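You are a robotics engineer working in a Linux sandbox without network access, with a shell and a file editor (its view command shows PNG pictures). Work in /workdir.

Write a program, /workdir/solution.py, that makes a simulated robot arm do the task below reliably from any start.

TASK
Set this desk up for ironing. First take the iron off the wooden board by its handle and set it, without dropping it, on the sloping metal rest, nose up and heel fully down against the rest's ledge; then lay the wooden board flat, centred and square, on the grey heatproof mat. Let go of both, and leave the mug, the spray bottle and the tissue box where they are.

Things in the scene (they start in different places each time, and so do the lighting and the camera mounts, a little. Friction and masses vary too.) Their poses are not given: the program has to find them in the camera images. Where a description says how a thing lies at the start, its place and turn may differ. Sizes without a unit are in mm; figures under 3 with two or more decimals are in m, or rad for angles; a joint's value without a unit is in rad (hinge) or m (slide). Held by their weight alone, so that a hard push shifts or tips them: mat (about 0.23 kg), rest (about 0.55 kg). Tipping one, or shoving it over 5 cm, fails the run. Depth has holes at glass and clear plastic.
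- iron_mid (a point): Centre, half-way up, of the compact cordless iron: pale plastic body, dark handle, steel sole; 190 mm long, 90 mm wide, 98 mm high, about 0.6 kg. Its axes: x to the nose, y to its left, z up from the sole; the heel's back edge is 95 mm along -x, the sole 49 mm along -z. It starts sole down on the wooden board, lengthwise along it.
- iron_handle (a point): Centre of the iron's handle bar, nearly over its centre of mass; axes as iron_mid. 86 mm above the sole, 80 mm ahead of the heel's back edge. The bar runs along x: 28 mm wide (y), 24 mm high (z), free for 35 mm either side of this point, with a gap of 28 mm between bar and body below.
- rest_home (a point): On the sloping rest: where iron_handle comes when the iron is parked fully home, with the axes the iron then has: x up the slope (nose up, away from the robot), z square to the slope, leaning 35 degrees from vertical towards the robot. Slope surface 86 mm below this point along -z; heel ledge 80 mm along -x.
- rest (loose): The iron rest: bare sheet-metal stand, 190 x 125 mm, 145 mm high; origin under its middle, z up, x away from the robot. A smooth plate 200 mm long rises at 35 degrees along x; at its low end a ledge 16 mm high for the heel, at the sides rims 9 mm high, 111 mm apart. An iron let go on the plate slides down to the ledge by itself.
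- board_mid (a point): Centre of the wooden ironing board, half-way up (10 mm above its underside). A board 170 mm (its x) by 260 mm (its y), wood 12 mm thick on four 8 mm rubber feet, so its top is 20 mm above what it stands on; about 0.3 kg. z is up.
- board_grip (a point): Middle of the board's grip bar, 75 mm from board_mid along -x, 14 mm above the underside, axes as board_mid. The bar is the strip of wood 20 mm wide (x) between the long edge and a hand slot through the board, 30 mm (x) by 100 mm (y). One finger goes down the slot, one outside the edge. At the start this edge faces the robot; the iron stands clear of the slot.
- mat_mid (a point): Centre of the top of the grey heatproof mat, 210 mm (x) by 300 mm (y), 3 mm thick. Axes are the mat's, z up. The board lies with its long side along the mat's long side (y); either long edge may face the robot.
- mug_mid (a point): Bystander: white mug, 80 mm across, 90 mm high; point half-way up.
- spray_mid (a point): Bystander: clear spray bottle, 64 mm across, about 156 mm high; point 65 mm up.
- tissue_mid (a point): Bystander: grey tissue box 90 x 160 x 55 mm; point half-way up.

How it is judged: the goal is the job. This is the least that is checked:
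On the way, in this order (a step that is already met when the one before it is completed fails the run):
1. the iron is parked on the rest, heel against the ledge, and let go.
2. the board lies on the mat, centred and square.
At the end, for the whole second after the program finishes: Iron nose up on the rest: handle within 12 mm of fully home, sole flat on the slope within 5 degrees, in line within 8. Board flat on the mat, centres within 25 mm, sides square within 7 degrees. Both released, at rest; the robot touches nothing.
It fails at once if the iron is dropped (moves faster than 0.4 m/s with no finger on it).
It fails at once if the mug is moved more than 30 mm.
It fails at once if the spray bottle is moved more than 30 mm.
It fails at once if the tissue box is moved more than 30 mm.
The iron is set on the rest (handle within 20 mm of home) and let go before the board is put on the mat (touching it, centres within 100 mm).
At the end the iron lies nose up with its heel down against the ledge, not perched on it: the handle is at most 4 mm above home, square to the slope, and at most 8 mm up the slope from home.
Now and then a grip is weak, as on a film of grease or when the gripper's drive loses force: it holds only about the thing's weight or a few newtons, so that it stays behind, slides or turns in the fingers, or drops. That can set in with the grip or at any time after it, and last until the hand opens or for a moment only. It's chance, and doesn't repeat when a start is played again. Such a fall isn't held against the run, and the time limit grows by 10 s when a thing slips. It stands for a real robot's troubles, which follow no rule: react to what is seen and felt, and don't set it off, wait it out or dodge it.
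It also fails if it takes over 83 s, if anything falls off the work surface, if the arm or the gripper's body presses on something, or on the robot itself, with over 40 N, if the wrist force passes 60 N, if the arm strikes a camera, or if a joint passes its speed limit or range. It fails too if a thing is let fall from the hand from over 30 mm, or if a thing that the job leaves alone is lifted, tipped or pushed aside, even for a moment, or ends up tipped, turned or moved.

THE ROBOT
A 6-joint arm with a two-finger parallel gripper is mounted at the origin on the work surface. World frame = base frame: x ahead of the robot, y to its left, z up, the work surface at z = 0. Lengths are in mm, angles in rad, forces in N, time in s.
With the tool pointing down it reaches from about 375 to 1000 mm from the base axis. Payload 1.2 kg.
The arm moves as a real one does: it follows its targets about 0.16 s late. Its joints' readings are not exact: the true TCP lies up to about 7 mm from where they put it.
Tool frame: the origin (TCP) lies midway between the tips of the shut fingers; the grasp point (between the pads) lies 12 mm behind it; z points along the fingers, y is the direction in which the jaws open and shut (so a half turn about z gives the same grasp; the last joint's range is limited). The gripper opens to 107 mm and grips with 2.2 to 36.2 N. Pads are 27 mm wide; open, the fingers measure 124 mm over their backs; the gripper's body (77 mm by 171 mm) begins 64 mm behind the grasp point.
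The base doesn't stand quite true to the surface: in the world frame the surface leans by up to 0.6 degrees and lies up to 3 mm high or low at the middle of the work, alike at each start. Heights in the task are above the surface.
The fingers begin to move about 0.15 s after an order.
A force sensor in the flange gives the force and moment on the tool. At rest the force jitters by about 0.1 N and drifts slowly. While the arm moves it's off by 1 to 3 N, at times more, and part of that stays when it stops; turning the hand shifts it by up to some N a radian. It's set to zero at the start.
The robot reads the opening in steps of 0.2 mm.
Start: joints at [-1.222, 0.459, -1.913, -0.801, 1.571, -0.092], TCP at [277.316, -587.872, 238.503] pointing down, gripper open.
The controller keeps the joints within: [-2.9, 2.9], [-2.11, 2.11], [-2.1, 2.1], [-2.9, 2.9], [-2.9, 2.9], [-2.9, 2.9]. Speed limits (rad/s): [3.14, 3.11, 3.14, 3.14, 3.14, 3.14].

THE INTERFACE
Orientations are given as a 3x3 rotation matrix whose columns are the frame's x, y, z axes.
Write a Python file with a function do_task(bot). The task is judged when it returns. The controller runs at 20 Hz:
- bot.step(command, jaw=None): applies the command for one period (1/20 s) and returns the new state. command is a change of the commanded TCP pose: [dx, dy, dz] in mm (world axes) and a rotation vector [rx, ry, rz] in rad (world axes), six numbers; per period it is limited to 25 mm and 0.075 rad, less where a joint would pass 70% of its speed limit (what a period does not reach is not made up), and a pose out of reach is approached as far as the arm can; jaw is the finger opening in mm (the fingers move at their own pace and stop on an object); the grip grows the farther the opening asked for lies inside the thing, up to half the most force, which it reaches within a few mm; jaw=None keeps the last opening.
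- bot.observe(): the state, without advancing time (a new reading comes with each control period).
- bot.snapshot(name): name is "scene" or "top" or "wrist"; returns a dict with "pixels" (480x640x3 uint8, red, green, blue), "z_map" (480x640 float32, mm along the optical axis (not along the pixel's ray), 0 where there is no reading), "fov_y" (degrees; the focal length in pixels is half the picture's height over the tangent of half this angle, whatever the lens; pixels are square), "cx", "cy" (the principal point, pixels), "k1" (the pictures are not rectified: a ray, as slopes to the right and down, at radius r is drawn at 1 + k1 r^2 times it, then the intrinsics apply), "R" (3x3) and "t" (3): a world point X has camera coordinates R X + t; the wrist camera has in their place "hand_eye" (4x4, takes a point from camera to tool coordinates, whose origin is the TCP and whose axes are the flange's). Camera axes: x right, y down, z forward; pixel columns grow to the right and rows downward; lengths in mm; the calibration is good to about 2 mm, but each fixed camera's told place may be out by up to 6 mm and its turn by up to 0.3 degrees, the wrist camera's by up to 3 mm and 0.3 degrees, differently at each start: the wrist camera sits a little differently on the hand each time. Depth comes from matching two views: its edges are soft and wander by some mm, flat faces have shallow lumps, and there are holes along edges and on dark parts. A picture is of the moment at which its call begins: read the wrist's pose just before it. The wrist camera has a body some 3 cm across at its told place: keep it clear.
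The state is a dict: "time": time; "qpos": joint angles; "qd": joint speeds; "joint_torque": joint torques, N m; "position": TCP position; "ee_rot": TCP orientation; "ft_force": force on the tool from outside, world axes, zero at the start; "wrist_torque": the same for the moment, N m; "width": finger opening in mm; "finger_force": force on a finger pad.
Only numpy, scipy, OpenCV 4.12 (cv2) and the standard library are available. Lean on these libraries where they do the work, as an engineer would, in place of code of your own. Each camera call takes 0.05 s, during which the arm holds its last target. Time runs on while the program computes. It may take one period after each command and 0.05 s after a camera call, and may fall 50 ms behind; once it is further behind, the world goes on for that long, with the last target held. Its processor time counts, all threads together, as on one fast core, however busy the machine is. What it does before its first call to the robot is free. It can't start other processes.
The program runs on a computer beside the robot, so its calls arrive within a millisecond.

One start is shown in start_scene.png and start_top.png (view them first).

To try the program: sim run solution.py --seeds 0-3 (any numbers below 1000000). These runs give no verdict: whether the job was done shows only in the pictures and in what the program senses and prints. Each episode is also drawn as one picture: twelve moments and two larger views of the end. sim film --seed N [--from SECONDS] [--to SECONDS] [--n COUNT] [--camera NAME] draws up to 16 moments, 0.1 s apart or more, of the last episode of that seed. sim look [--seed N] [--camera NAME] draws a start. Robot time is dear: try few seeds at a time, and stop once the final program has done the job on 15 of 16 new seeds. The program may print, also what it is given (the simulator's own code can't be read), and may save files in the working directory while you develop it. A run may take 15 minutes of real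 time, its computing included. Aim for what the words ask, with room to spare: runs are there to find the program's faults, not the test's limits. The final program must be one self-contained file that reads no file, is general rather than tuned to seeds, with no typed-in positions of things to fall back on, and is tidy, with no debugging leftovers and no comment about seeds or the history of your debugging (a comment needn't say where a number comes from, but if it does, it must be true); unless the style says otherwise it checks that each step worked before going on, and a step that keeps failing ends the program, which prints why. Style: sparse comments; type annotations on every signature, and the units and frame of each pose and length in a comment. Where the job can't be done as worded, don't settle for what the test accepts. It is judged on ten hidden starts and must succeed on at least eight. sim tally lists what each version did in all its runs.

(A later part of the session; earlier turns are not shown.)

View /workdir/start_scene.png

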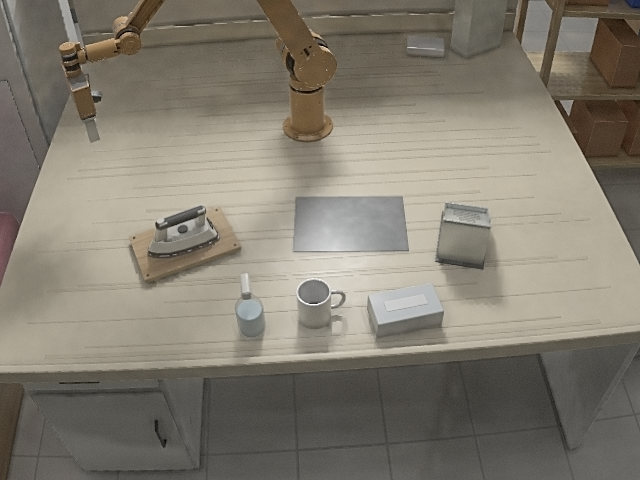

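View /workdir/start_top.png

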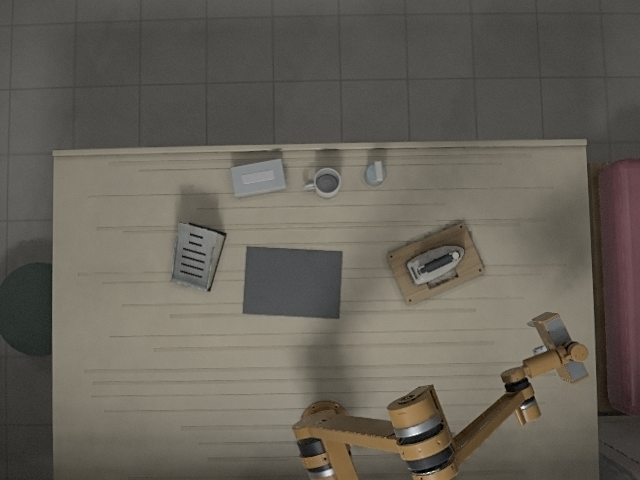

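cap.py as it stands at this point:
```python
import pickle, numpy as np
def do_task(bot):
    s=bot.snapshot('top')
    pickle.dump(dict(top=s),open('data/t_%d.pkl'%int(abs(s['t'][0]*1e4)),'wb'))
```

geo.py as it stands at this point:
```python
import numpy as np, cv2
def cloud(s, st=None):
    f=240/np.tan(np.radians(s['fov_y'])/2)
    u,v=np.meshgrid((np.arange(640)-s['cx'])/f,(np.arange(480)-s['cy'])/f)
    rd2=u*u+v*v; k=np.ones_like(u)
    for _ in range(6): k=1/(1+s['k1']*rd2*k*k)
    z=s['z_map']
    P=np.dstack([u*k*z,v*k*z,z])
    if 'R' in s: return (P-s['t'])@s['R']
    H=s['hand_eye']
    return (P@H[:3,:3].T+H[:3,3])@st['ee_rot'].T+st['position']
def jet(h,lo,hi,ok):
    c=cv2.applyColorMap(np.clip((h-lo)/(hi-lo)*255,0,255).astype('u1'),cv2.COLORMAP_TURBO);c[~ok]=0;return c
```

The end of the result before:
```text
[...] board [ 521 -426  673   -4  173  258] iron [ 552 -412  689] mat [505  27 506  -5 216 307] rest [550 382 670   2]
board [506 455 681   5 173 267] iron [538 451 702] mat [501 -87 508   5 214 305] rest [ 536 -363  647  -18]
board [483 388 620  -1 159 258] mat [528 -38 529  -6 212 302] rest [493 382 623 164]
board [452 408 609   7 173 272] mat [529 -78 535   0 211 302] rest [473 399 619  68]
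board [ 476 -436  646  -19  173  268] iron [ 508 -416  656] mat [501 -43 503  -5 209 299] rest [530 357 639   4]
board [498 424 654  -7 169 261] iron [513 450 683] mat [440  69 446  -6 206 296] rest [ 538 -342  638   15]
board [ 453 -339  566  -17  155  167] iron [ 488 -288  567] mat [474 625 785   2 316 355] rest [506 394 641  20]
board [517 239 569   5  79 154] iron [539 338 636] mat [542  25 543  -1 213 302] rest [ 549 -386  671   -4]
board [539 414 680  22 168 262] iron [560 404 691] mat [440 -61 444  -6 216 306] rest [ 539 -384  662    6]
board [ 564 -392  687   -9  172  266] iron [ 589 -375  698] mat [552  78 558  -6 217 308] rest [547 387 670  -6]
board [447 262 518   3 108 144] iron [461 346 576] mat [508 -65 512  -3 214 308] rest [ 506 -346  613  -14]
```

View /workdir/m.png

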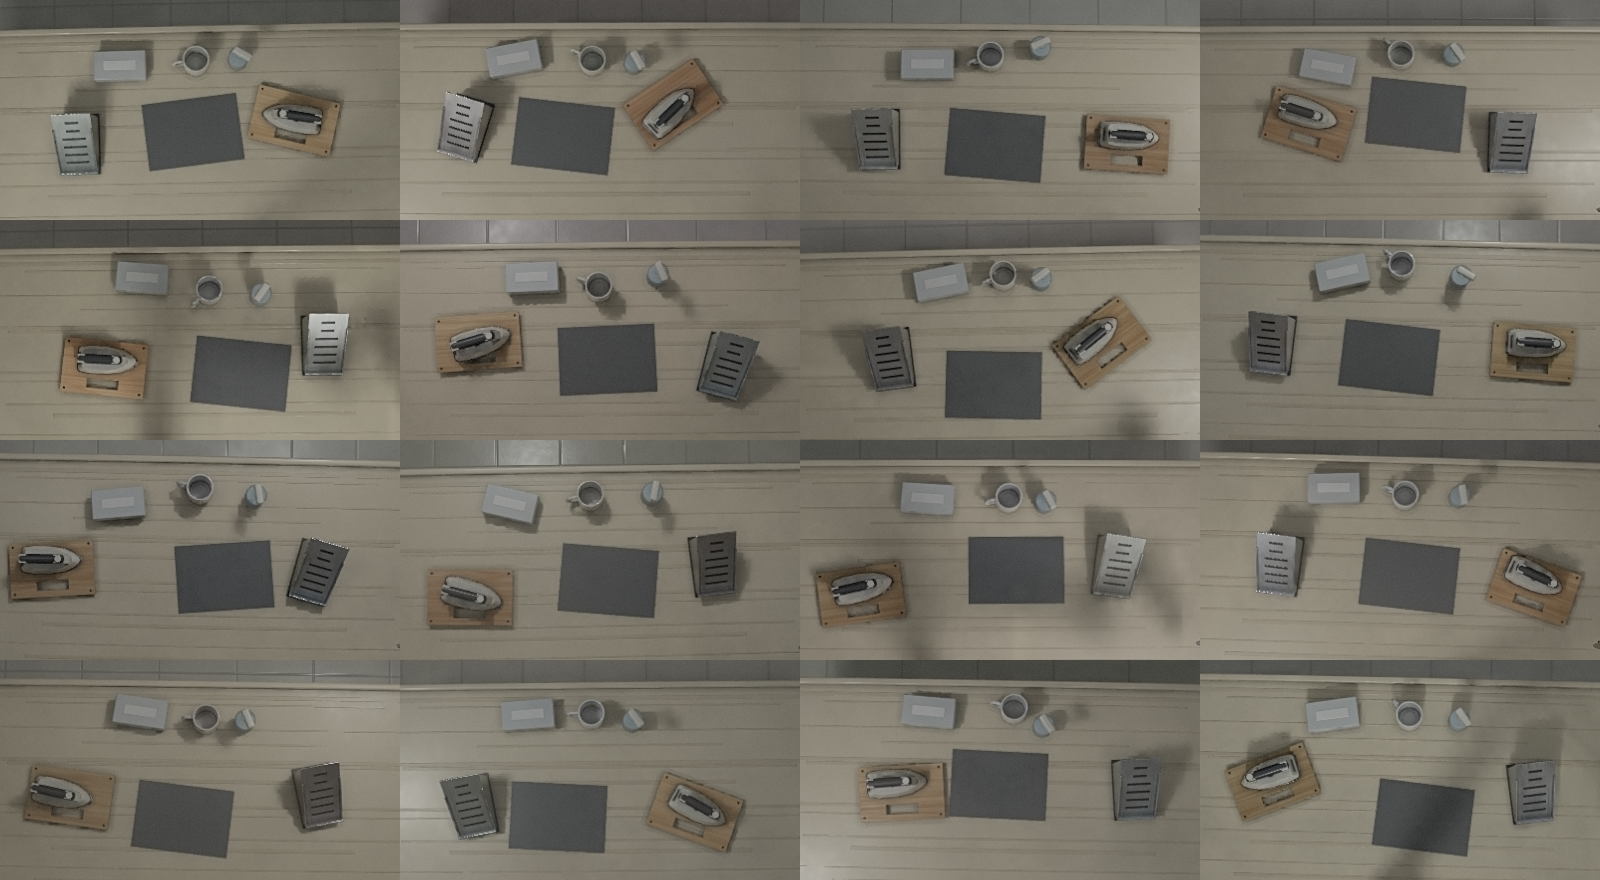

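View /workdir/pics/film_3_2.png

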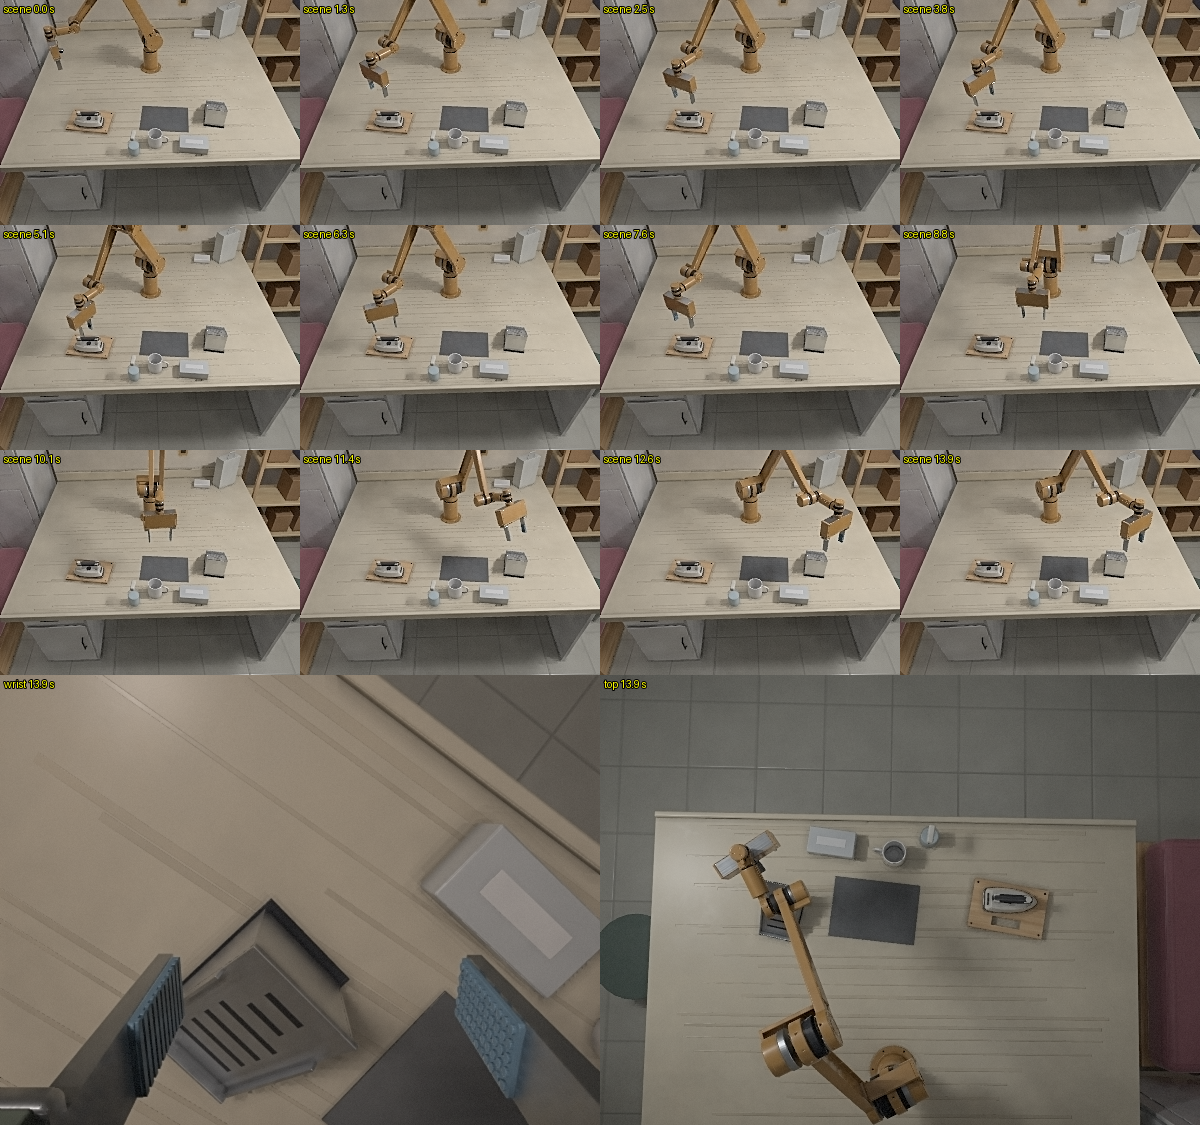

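```bash
cd /workdir; cat > cap.py <<'E'
import pickle, numpy as np, time, cv2, sys
from scipy.spatial.transform import Rotation as Rot
from scipy import ndimage as ndi
def cloud(s):
    f=240/np.tan(np.radians(s['fov_y'])/2)
    u,v=np.meshgrid((np.arange(640)-s['cx'])/f,(np.arange(480)-s['cy'])/f)
    rd2=u*u+v*v; k=np.ones_like(u)
    for _ in range(3): k=1/(1+s['k1']*rd2*k*k)
    z=s['z_map']
    return (np.dstack([u*k*z,v*k*z,z])-s['t'])@s['R']
e=lambda a,v:Rot.from_euler(a,v).as_matrix()
def fk(q):
    R1=e('z',q[0]);R4=R1@e('y',q[1]-q[2]+q[3]-np.pi/2);R=R4@e('x',q[4]-np.pi/2)@e('z',-q[5])@e('x',np.pi)
    a,b=q[1],q[1]-q[2]
    return R1@[518.4*np.sin(a)+379.15*np.sin(b),59.96,263.58+518.4*np.cos(a)+379.15*np.cos(b)]+153.79*R4[:,0]+217.79*R[:,2],R
def ik(p,R):
    w=p-217.79*R[:,2];q1=np.arctan2(w[1],w[0])-np.arcsin(59.96/np.hypot(*w[:2]))
    a,b,c=Rot.from_matrix(e('z',-q1)@R@e('x',np.pi)).as_euler('YXZ');a+=np.pi
    w=e('z',-q1)@w-153.79*np.array([np.cos(a),0,-np.sin(a)]);x,z=w[0],w[2]-263.58
    el=np.arccos((x*x+z*z-518.4**2-379.15**2)/(2*518.4*379.15))
    q2=np.arctan2(x,z)-np.arctan2(379.15*np.sin(el),518.4+379.15*np.cos(el))
    return np.array([q1,q2,-el,a+np.pi/2-q2-el,-np.pi/2-b,(-c)%(2*np.pi)-np.pi])
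def do_task(bot):
    log=[];shots=[]
    top=bot.snapshot('top');P=cloud(top)
    cur=[bot.observe()['qpos'].copy()]
    def mj(q,jaw=None,settle=8):
        q0=cur[0];q=np.array(q);ps=[fk(q0+(q-q0)*s) for s in np.linspace(0,1,11)]
        L=max(max(np.linalg.norm(b[0]-a[0])/22,Rot.from_matrix(b[1]@a[1].T).magnitude()/.068) for a,b in zip(ps,ps[1:]))*10
        n=int(max(L,abs(q-q0).max()/.09))+1
        s=np.cumsum(np.convolve(np.ones(n)/n,np.ones(6)/6));a=fk(q0)
        for t in s:
            b=fk(q0+(q-q0)*t);log.append(bot.step(np.r_[b[0]-a[0],Rot.from_matrix(b[1]@a[1].T).as_rotvec()],jaw));a=b
        for _ in range(settle): log.append(bot.step(np.zeros(6)))
        cur[0]=q
        print(round(log[-1]['time'],2),q.round(2),(log[-1]['qpos']-q).round(3),log[-1]['ft_force'].round(1))
    def look(n,tgt,yaw,tilt,d):
        R=e('z',yaw)@e('y',tilt)@e('x',np.pi)
        q=ik(np.array(tgt)-R@(np.array([80,0,-159])+d*np.array([-.21,0,.978])),R)
        if not (np.abs(q)<[2.9,2.1,2.1,2.88,2.9,2.9]).all(): print('skip',n,q);return
        mj(q);st=bot.observe();shots.append((n,st,bot.snapshot('wrist')))
    m=(P[...,2]>38)&(P[...,2]<190)&(P[...,0]>350)&(top['z_map']>0)
    lab,n=ndi.label(ndi.binary_opening(m))
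    for i in range(1,n+1):
        q=P[lab==i]
        if len(q)<900: continue
        hi=np.percentile(q[:,2],97)
        if hi>128: rest=q[:,:2].mean(0)
        elif hi>95: iron=q[:,:2].mean(0)
    mj([-1.1,.45,-1.7,.7,.25,0],settle=0)
    mj([-1.1,.45,-1.7,.7,-.25,0])
    if abs(log[-1]['qpos']-cur[0]).max()>.05: return
    mj([-.9,.5,-1.55,2.3,-1.57,0])
    look('iron0',[*iron,70],np.pi,.15,330)
    look('iron1',[*iron,70],np.pi/2,0,300)
    look('iron2',[*iron,70],np.pi,.7,330)
    look('mat',[510,0,0],np.pi,0,480)
    look('rest0',[*rest,80],np.pi,0,350)
    look('rest1',[*rest,80],np.pi,.3,330)
    pickle.dump(dict(top=top,shots=shots,log=log),open('data/f_%d.pkl'%int(iron[1]),'wb'))
E
sim run cap.py --seeds 0
```

```text
seed 0: ran (14.8 s)
  peaks (forces smoothed over 0.04 s; joint_speed as a share of its limit): {'wrist_N': 1.31, 'joint_speed': 0.46}
  printed:
    1.7 [-1.1   0.45 -1.7   0.7   0.25  0.  ] [-0.005 -0.    -0.009 -0.066  0.057 -0.006] [-3.1 -1.   3.6]
    2.75 [-1.1   0.45 -1.7   0.7  -0.25  0.  ] [-0.    -0.     0.002  0.004  0.     0.003] [-4.9 -2.1  3.9]
    5.0 [-0.9   0.5  -1.55  2.3  -1.57  0.  ] [-0.     0.     0.001  0.     0.    -0.   ] [ -1.3 -11.9   1.5]
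    6.35 [-0.48  0.85 -1.1   2.64 -1.64 -0.47] [-0.001 -0.     0.001  0.001  0.     0.   ] [ 3.7 -9.3  0.7]
    8.25 [-0.47  0.99 -0.91  2.81 -1.57  1.1 ] [-0.001 -0.001  0.001  0.001 -0.001 -0.001] [ -4.9 -10.8   0.6]
    10.35 [-0.69  0.54 -1.78  1.82 -1.99 -0.56] [0.001 0.001 0.002 0.002 0.    0.   ] [ 3.3 -9.8  3.1]
    11.65 [-0.12  0.61 -1.4   2.7  -1.57 -0.12] [-0.001 -0.    -0.    -0.    -0.    -0.001] [ 3.8 -9.  -0. ]
    skip rest0 [ 0.51984521  1.1211327  -0.4702878   3.12096848 -1.57079633  0.51984521]
    13.45 [ 0.61  0.86 -1.02  2.58 -1.4   0.59] [-0.001  0.     0.     0.001 -0.    -0.   ] [ 2.9 -9.5  1.6]
seed 0 drawn, picture: /workdir/pics/film_19_0.png
1 run
```

```bash
cd /workdir; python3 -c "
from geo import *
import pickle,glob
for k,f in enumerate(sorted(glob.glob('data/f_*.pkl'))):
  d=pickle.load(open(f,'rb'));r=[]
  for n,st,s in d['shots']:
    P=cloud(s,st);r.append(np.vstack([s['pixels'][...,::-1],jet(P[...,2],-10,150,s['z_map']>0)]))
  r.append(r[0]*0)
  cv2.imwrite(f'm{k}.png',np.vstack([np.hstack(r[:3]),np.hstack(r[3:6])]))
"
```

View /workdir/m0.png

View /workdir/pics/film_19_0.png

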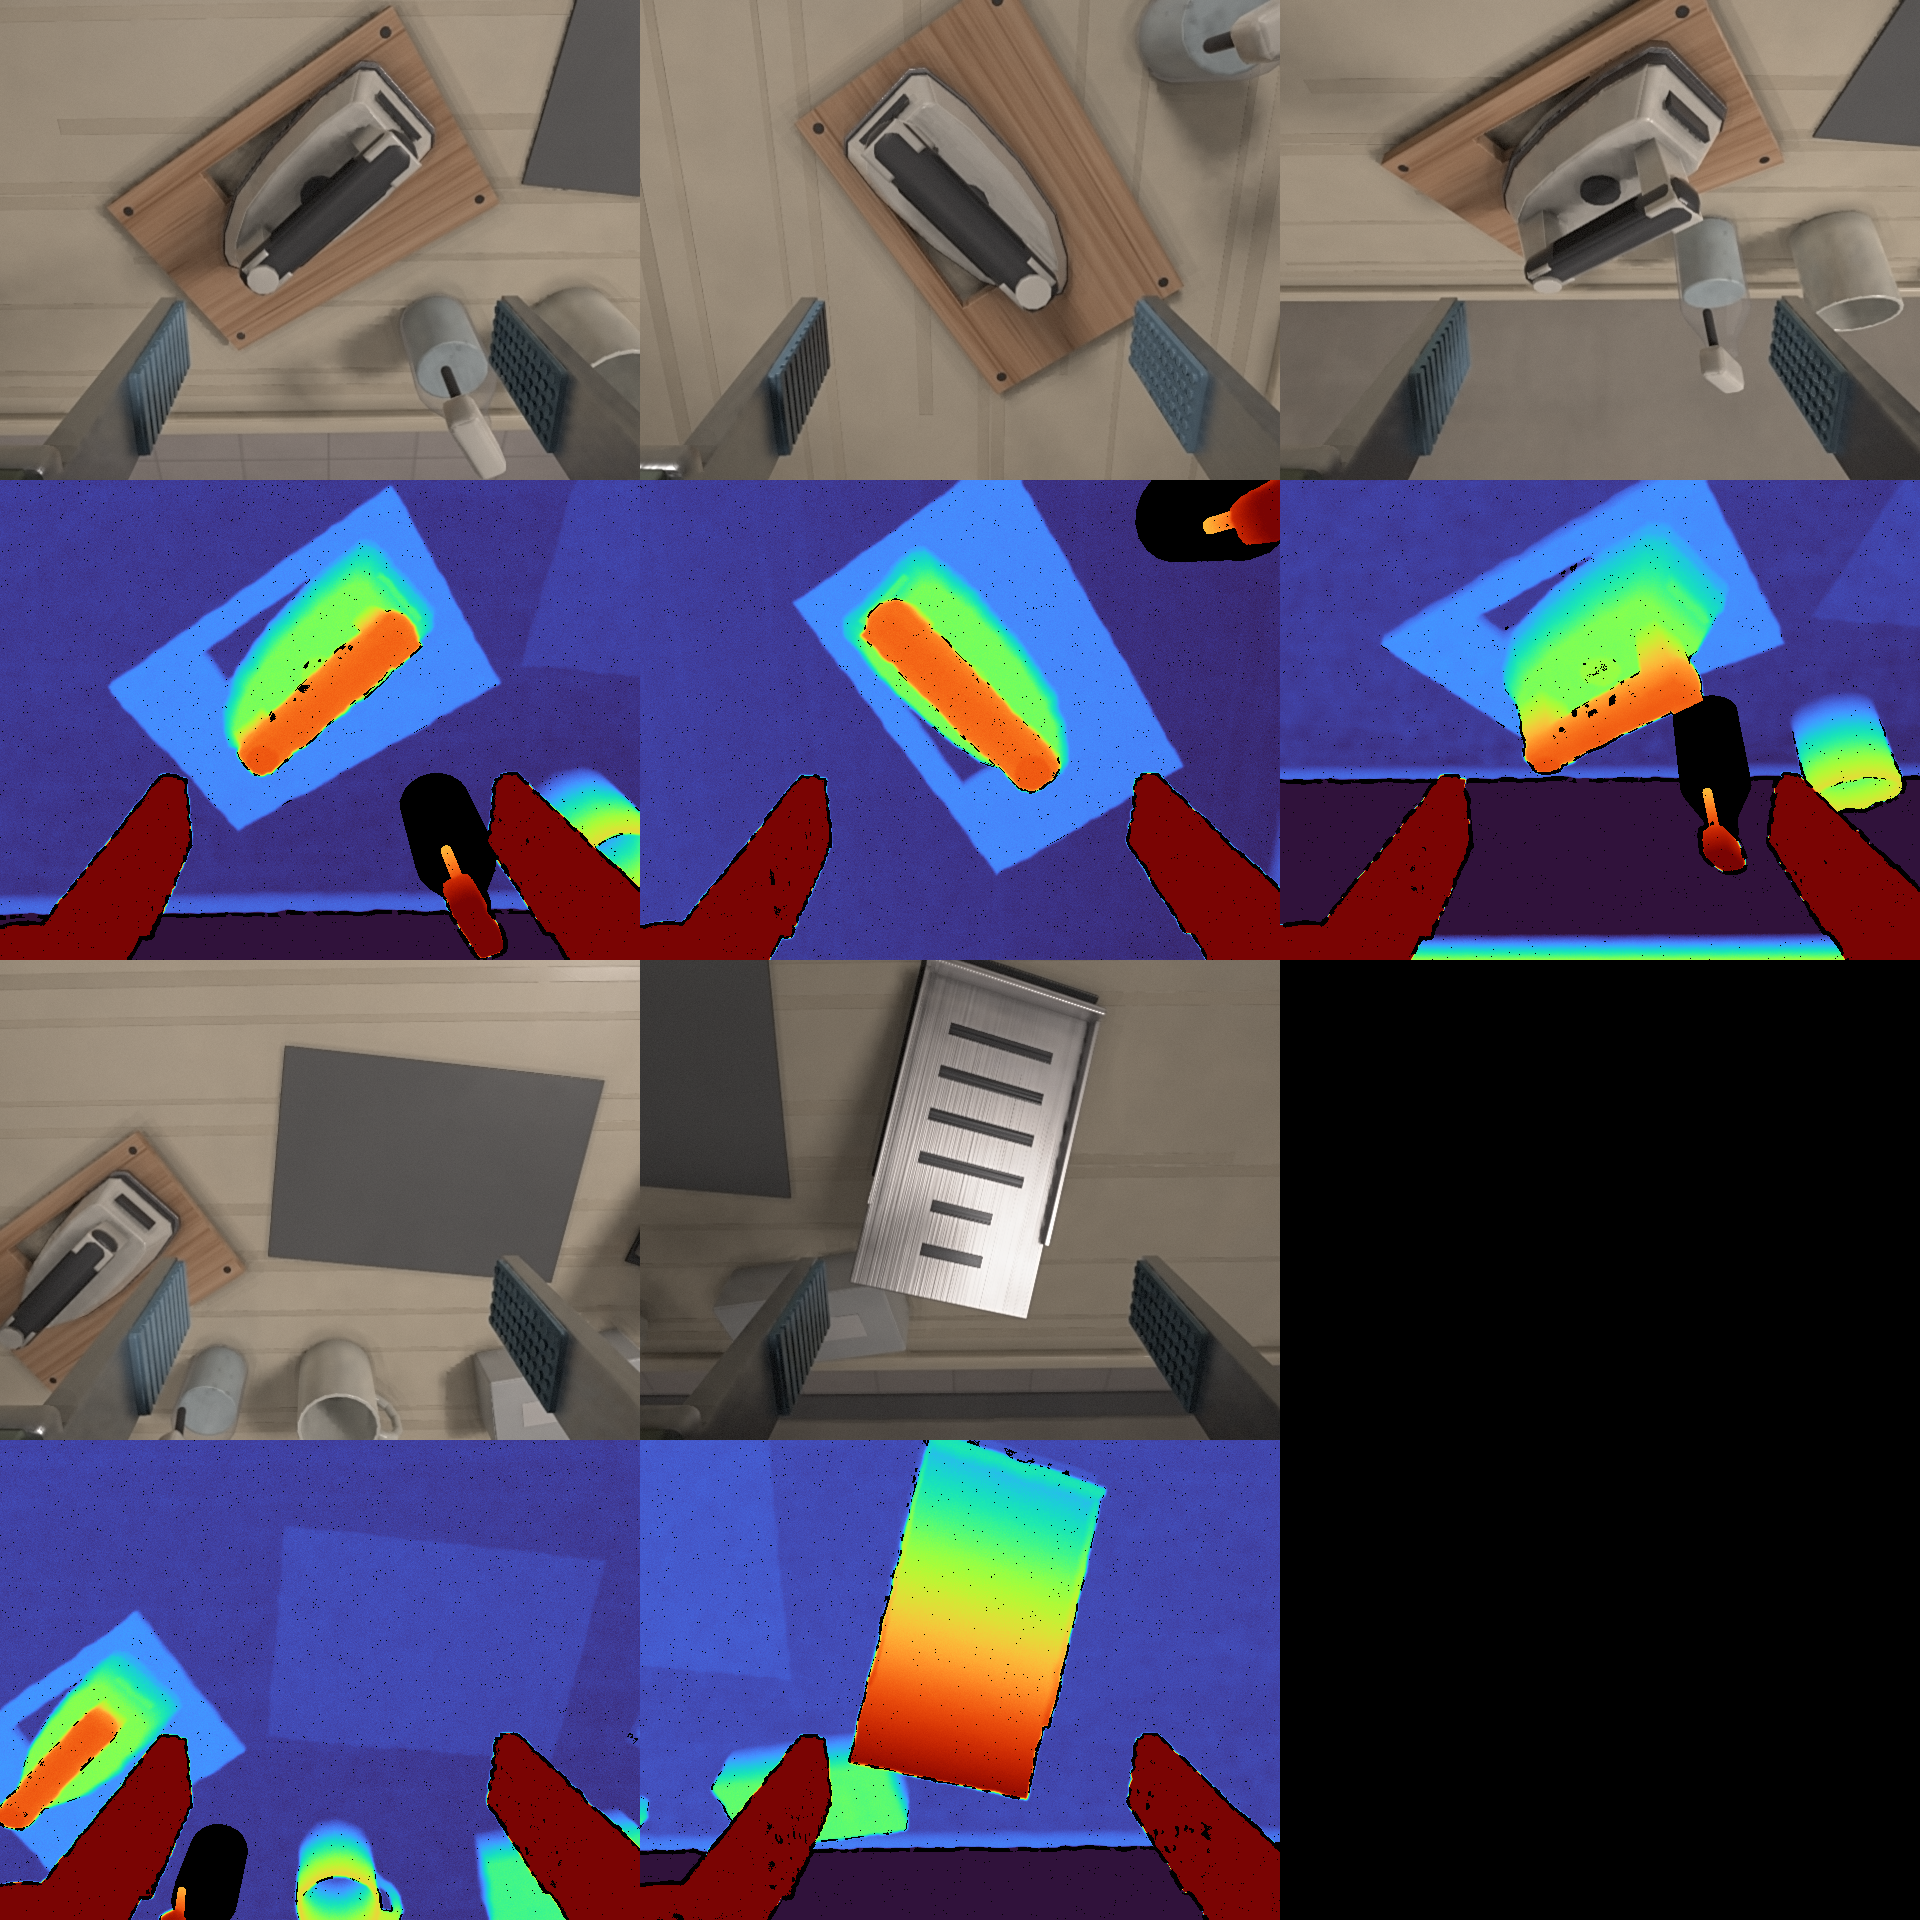

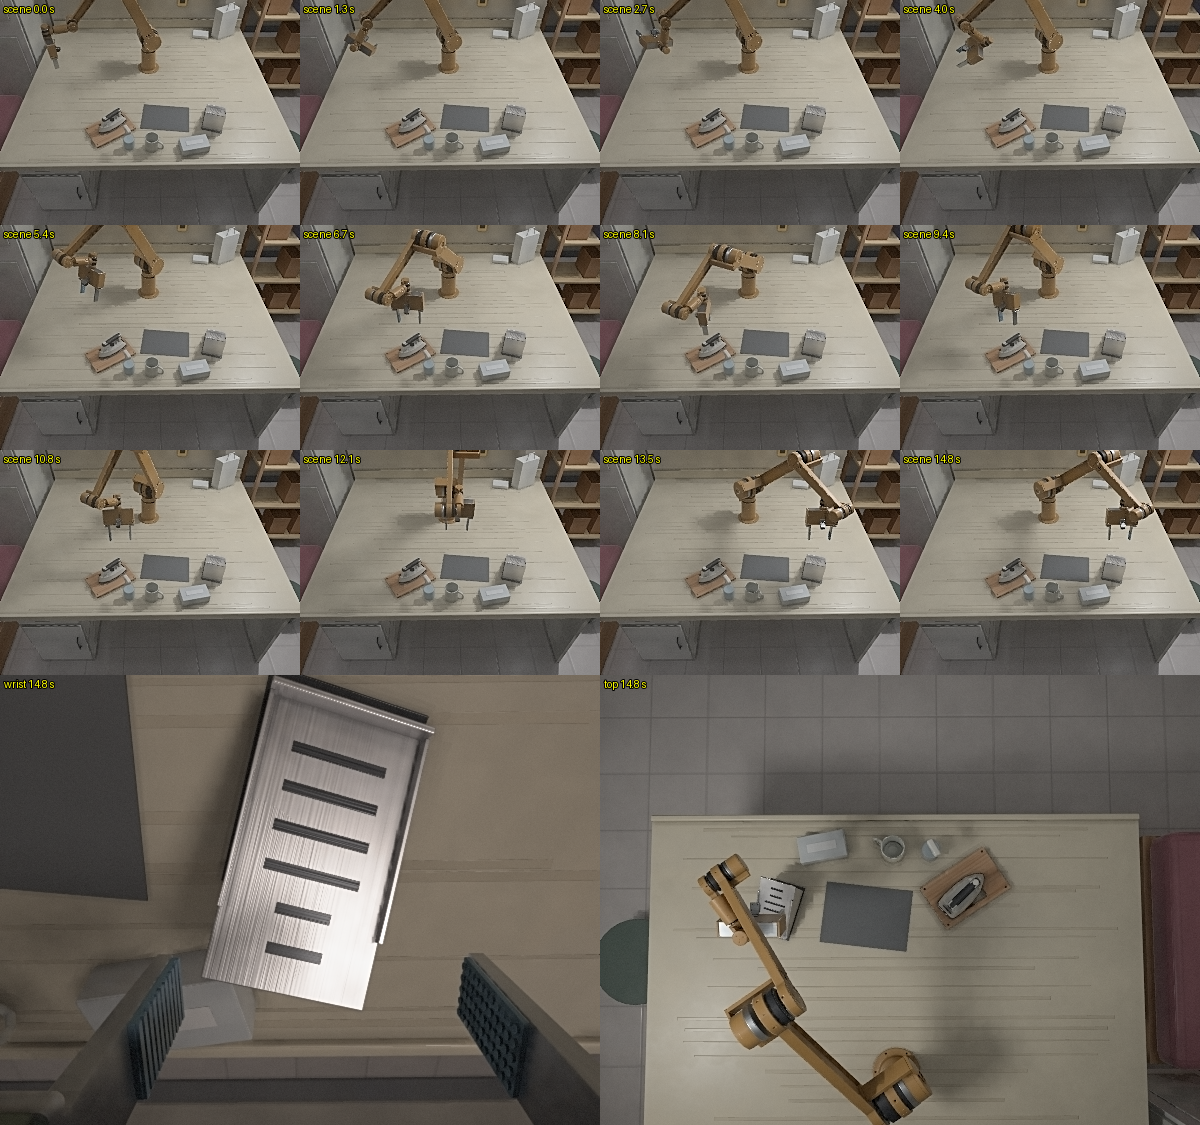

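```bash
cd /workdir; cat > shape.py <<'E'
from geo import *
import pickle,glob
def prep(st,s):
    P=cloud(s,st);z=s['z_map'];ok=z>200
    g=cv2.morphologyEx(np.where(z>0,z,cv2.medianBlur(z,5)),cv2.MORPH_GRADIENT,np.ones((3,3)))
    ok&=g<8
    P=P[ok];m=abs(P[:,2])<12
    for t in(5,3,1.5,1.5):
        c=np.linalg.lstsq(np.c_[P[m,:2],np.ones(m.sum())],P[m,2],rcond=None)[0];h=P[:,2]-P[:,:2]@c[:2]-c[2];m=abs(h)<t
    n=np.r_[-c[:2],1];n/=np.linalg.norm(n);x=np.cross([0,1,0],n);R=np.c_[x,np.cross(n,x),n]
    print(c, c@[550,0,1])
    return (P-[0,0,c[2]])@R,s['pixels'][ok][:,::-1]
def draw(im,u,v,col,o,sc=4):
    a=(u*sc+o[0]).astype(int);b=(-v*sc+o[1]).astype(int);k=(a>=0)&(a<im.shape[1])&(b>=0)&(b<im.shape[0]);im[b[k],a[k]]=col if np.ndim(col)==1 else col[k]
def grid(im,o,xr,yr,sc=4):
    for x in range(xr[0],xr[1]+1,20): cv2.line(im,(o[0]+x*sc,o[1]-yr[0]*sc),(o[0]+x*sc,o[1]-yr[1]*sc),(60,60,60));cv2.putText(im,str(x),(o[0]+x*sc,o[1]-yr[0]*sc+12),0,.4,(255,255,255))
    for y in range(yr[0],yr[1]+1,20): cv2.line(im,(o[0]+xr[0]*sc,o[1]-y*sc),(o[0]+xr[1]*sc,o[1]-y*sc),(60,60,60));cv2.putText(im,str(y),(o[0]+xr[0]*sc-25,o[1]-y*sc),0,.4,(255,255,255))
im=np.zeros((1500,1950,3),'u1');A=[]
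for f in('data/f_-218.pkl','data/w_-375.pkl'):
  f=glob.glob(f[:8]+'*')[0]
  for n,st,s in pickle.load(open(f,'rb'))['shots']:
    if n[:4]=='iron':
        P,C=prep(st,s);t=P[(P[:,2]>110)&(P[:,2]<122)];c=np.median(t[:,:2],0);t=t[np.linalg.norm(t[:,:2]-c,axis=1)<90]
        c=t[:,:2].mean(0);x=np.linalg.svd(t[:,:2]-c,full_matrices=False)[2][0]
        Q=np.c_[(P[:,:2]-c)@x,(P[:,:2]-c)@[-x[1],x[0]],P[:,2]-20]
        k=(abs(Q[:,0])<130)&(abs(Q[:,1])<55)&(Q[:,2]>1.5);Q=Q[k];C=C[k]
        tp=Q[:,2]>90
        if C[tp&(Q[:,0]>40)].mean()<C[tp&(Q[:,0]<-40)].mean(): Q[:,:2]*=-1
        lo,hi=np.percentile(Q[tp,0],[.5,99.5]);Q[:,0]-=(lo+hi)/2;Q[:,1]-=np.percentile(Q[tp,1],[2,98]).mean();print(n,hi-lo,np.percentile(Q[:,0],[.05,99.95]),np.median(Q[tp,2]));A.append(Q)
    if n=='rest1':
        P,C=prep(st,s);t=P[(P[:,2]>70)&(P[:,2]<130)];c=t.mean(0);nn=np.linalg.svd(t-c,full_matrices=False)[2][2];nn*=np.sign(nn[2]);print(np.degrees(np.arccos(nn[2])))
        y=np.cross(nn,[0,0,1]);y/=-np.linalg.norm(y);y*=np.sign(y[1]);x=np.cross(y,nn);Q=(P-c)@np.c_[x,y,nn];k=(abs(Q[:,1])<70)&(Q[:,2]>-30)&(P[:,2]>3);Q=Q[k];print(c)
        o=(620,1400);grid(im,o,(-140,120),(-20,20));w=abs(Q[:,1])<40;draw(im,Q[w,0],Q[w,2],np.array([0,255,0]),o)
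        o=(1550,1400);grid(im,o,(-80,80),(-20,20));w=abs(Q[:,0]+30)<40;draw(im,Q[w,1],Q[w,2],np.array([0,255,0]),o)
Q=np.vstack(A);col=cv2.applyColorMap((np.clip(Q[:,2],0,100)*2.5).astype('u1'),cv2.COLORMAP_TURBO)[:,0]
o=(480,260);grid(im,o,(-100,120),(-60,60));draw(im,Q[:,0],Q[:,1],col,o)
o=(480,960);grid(im,o,(-100,120),(0,100));draw(im,Q[:,0],Q[:,2],cv2.applyColorMap((abs(Q[:,1])*5).clip(0,255).astype('u1'),cv2.COLORMAP_TURBO)[:,0],o)
for o,x in(((1250,430),-55),((1720,430),0),((1250,900),55),((1720,900),80)):
    grid(im,o,(-40,40),(0,100));w=abs(Q[:,0]-x)<3;draw(im,Q[w,1],Q[w,2],np.array([255,255,255]),o)
cv2.imwrite('m.png',im);np.save('data/iron.npy',Q)
E
python3 shape.py
```

View /workdir/m.png

```text
[-0.00582543 -0.00207523  1.32235946] -1.8816278761046632
iron0 124.40752284889922 [-97.74651607 122.49250572] 96.80604082115809
[-9.89974688e-03 -3.20810658e-05  3.59180852e+00] -1.8530522642231282
iron1 124.77241065255237 [-101.24669816  121.39831314] 96.9649816307273
[-0.00485766 -0.00359629  1.04773092] -1.6239830219789186
iron2 123.3574502308046 [-115.3012034    89.25811117] 96.59377488532289
[-2.31404881e-03 -6.64101982e-03  6.91290463e+00] 5.640177780971296
34.73469980502235
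[570.01190702 394.78339522 100.12389195]
[-0.00238929  0.00792961  1.64701607] 0.3329057970859406
iron0 126.23342044560181 [-115.93715525  128.57515698] 96.84494341717249
[ 0.00157195  0.00842067 -0.47215964] 0.3924131241414136
iron1 123.42004996092717 [-115.6417852   117.79376915] 96.86596827376808
[ 0.00154     0.00842132 -0.35419287] 0.4928065562540958
iron2 123.69248230206924 [-116.93518357   85.71014726] 96.78197348870964
```

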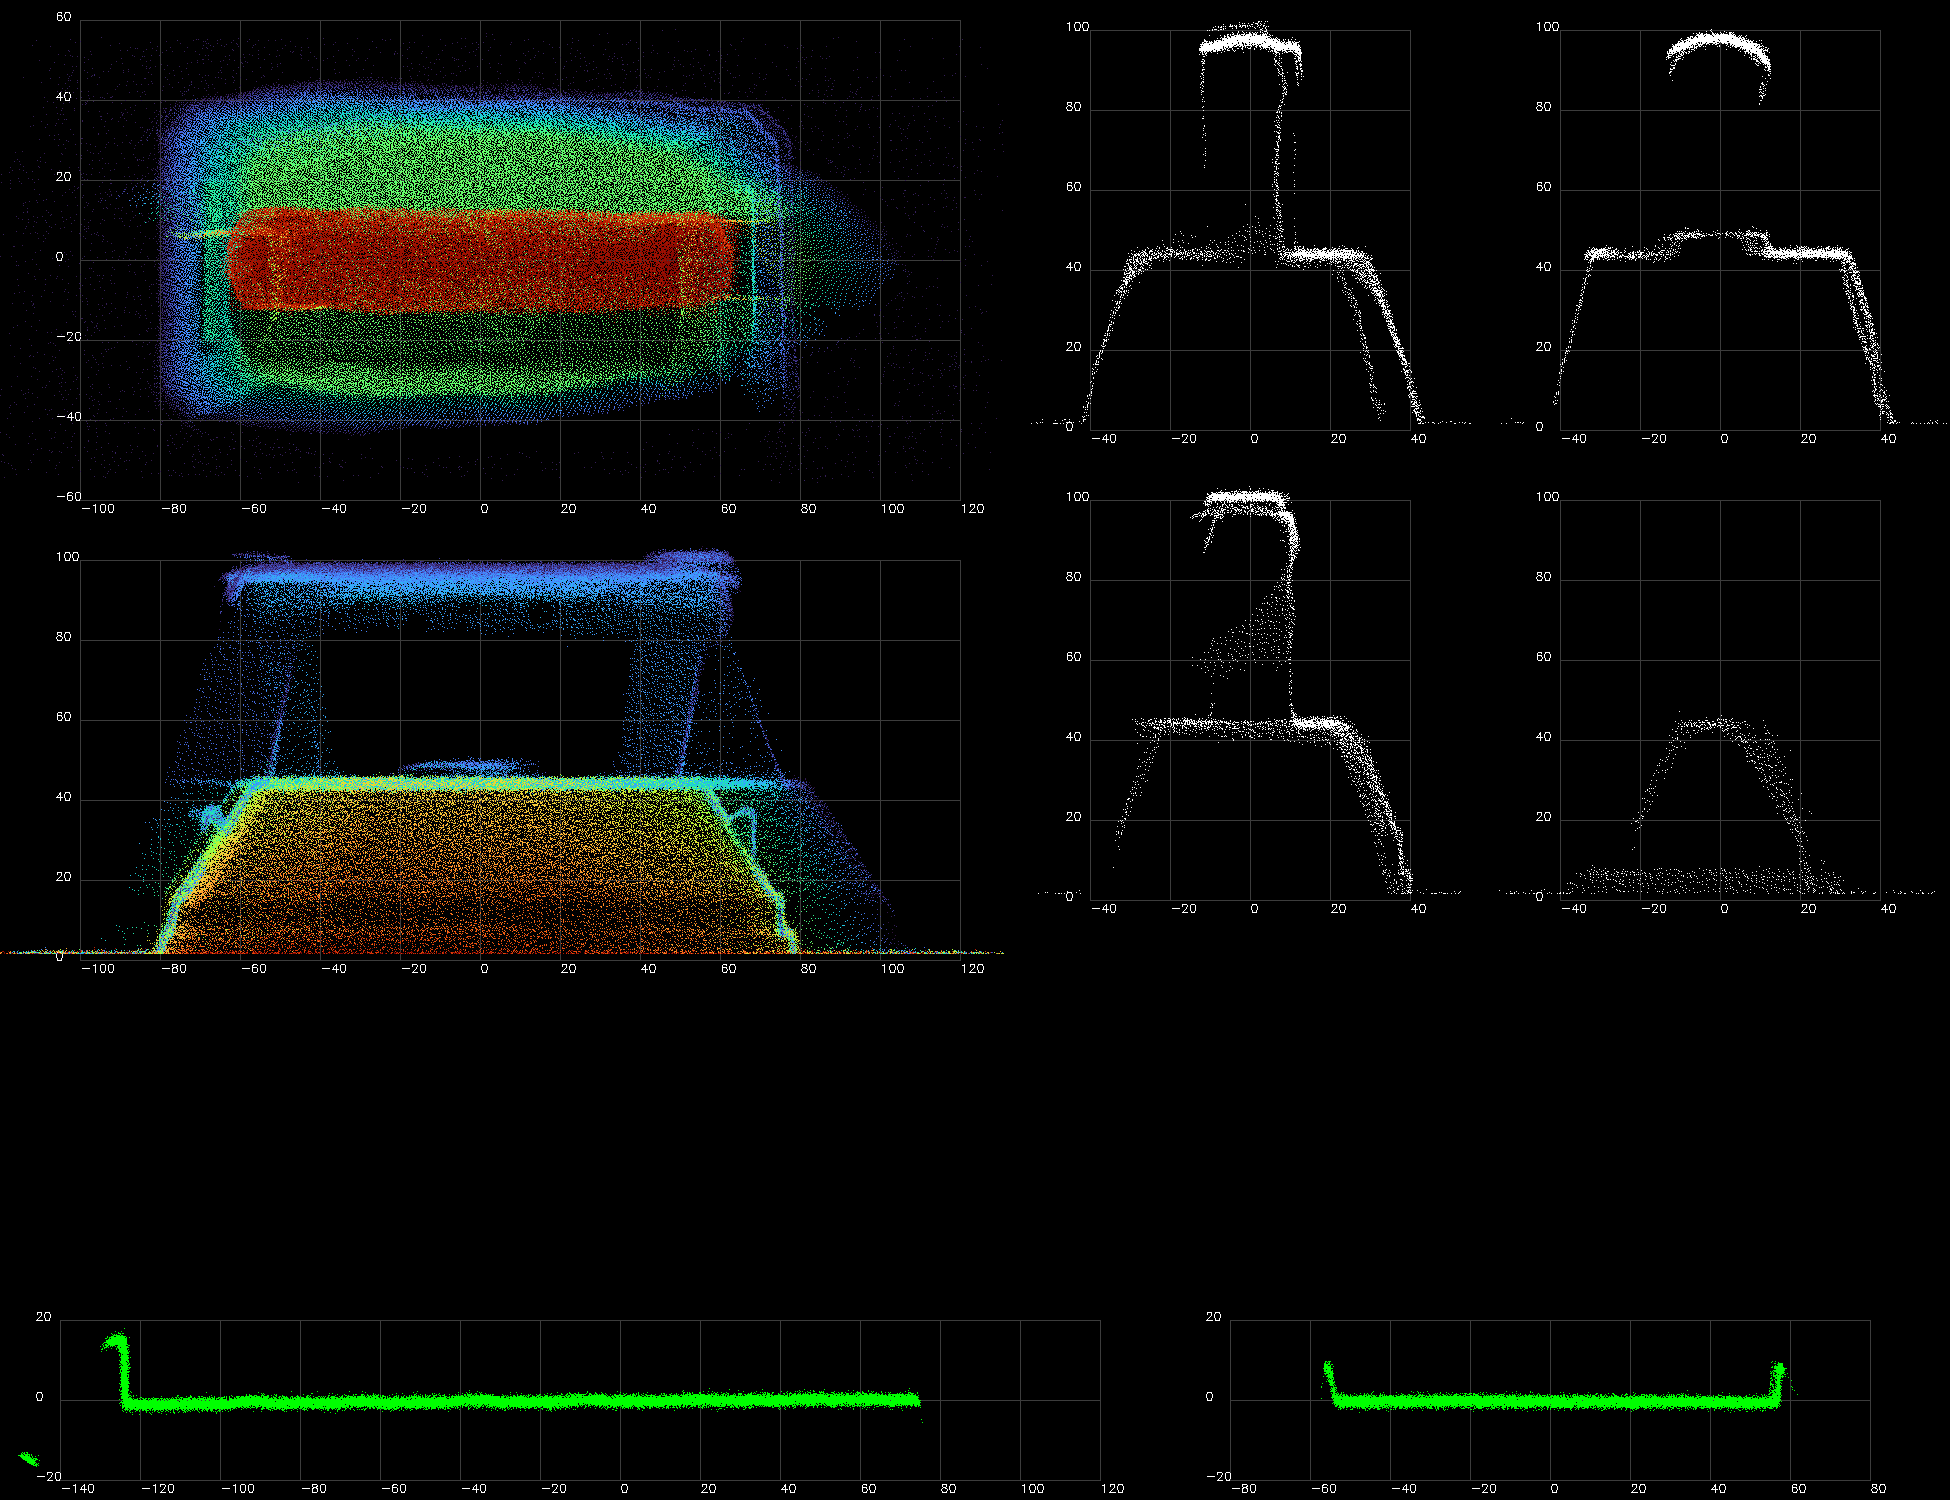

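```bash
cd /workdir; python3 - <<'E'
s=open('shape.py').read()
s=s.replace("if C[tp&(Q[:,0]>40)].mean()<C[tp&(Q[:,0]<-40)].mean(): Q[:,:2]*=-1","if Q[Q[:,2]>99.7,0].mean()<0: Q[:,:2]*=-1")
s+='''
for z0 in(5,22,41):
    w=Q[abs(Q[:,2]-z0)<1.5];print(z0,np.percentile(w[:,0],[1,99.8]).round(1),[(x,round(np.median(abs(w[abs(w[:,0]-x)<2,1])),1)) for x in range(-70,105,15) if (abs(w[:,0]-x)<2).any()])
'''
open('shape.py','w').write(s)
E
python3 shape.py | sed 's/np.float64//g'
```

View /workdir/m.png

```text
[-0.00582543 -0.00207523  1.32235946] -1.8816278761046632
iron0 124.40752284889922 [-97.74651607 122.49250572] 96.80604082115809
[-9.89974688e-03 -3.20810658e-05  3.59180852e+00] -1.8530522642231282
iron1 124.77241065255237 [-101.24669816  121.39831314] 96.9649816307273
[-0.00485766 -0.00359629  1.04773092] -1.6239830219789186
iron2 123.35745023080462 [-89.25811117 115.3012034 ] 96.59377488532289
[-2.31404881e-03 -6.64101982e-03  6.91290463e+00] 5.640177780971296
34.73469980502235
[570.01190702 394.78339522 100.12389195]
[-0.00238929  0.00792961  1.64701607] 0.3329057970859406
iron0 126.23342044560181 [-115.93715525  128.57515698] 96.84494341717249
[ 0.00157195  0.00842067 -0.47215964] 0.3924131241414136
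iron1 123.42004996092717 [-115.6417852   117.79376915] 96.86596827376808
[ 0.00154     0.00842132 -0.35419287] 0.4928065562540958
iron2 123.69248230206924 [-116.93518357   85.71014726] 96.78197348870964
5 [-80.5 103.7] [(-70, (38.6)), (-55, (41.1)), (-40, (43.1)), (-25, (42.8)), (-10, (42.0)), (5, (40.9)), (20, (40.6)), (35, (37.6)), (50, (35.4)), (65, (29.5)), (80, (22.7)), (95, (11.9))]
22 [-72.8  97. ] [(-70, (17.9)), (-55, (36.3)), (-40, (38.2)), (-25, (38.7)), (-10, (38.2)), (5, (37.5)), (20, (36.9)), (35, (33.9)), (50, (31.7)), (65, (25.2)), (80, (17.8)), (95, (3.2))]
41 [-61.7  83.9] [(-55, (26.3)), (-40, (31.2)), (-25, (32.7)), (-10, (32.6)), (5, (32.1)), (20, (30.6)), (35, (28.2)), (50, (25.0)), (65, (18.5)), (80, (7.3))]
```

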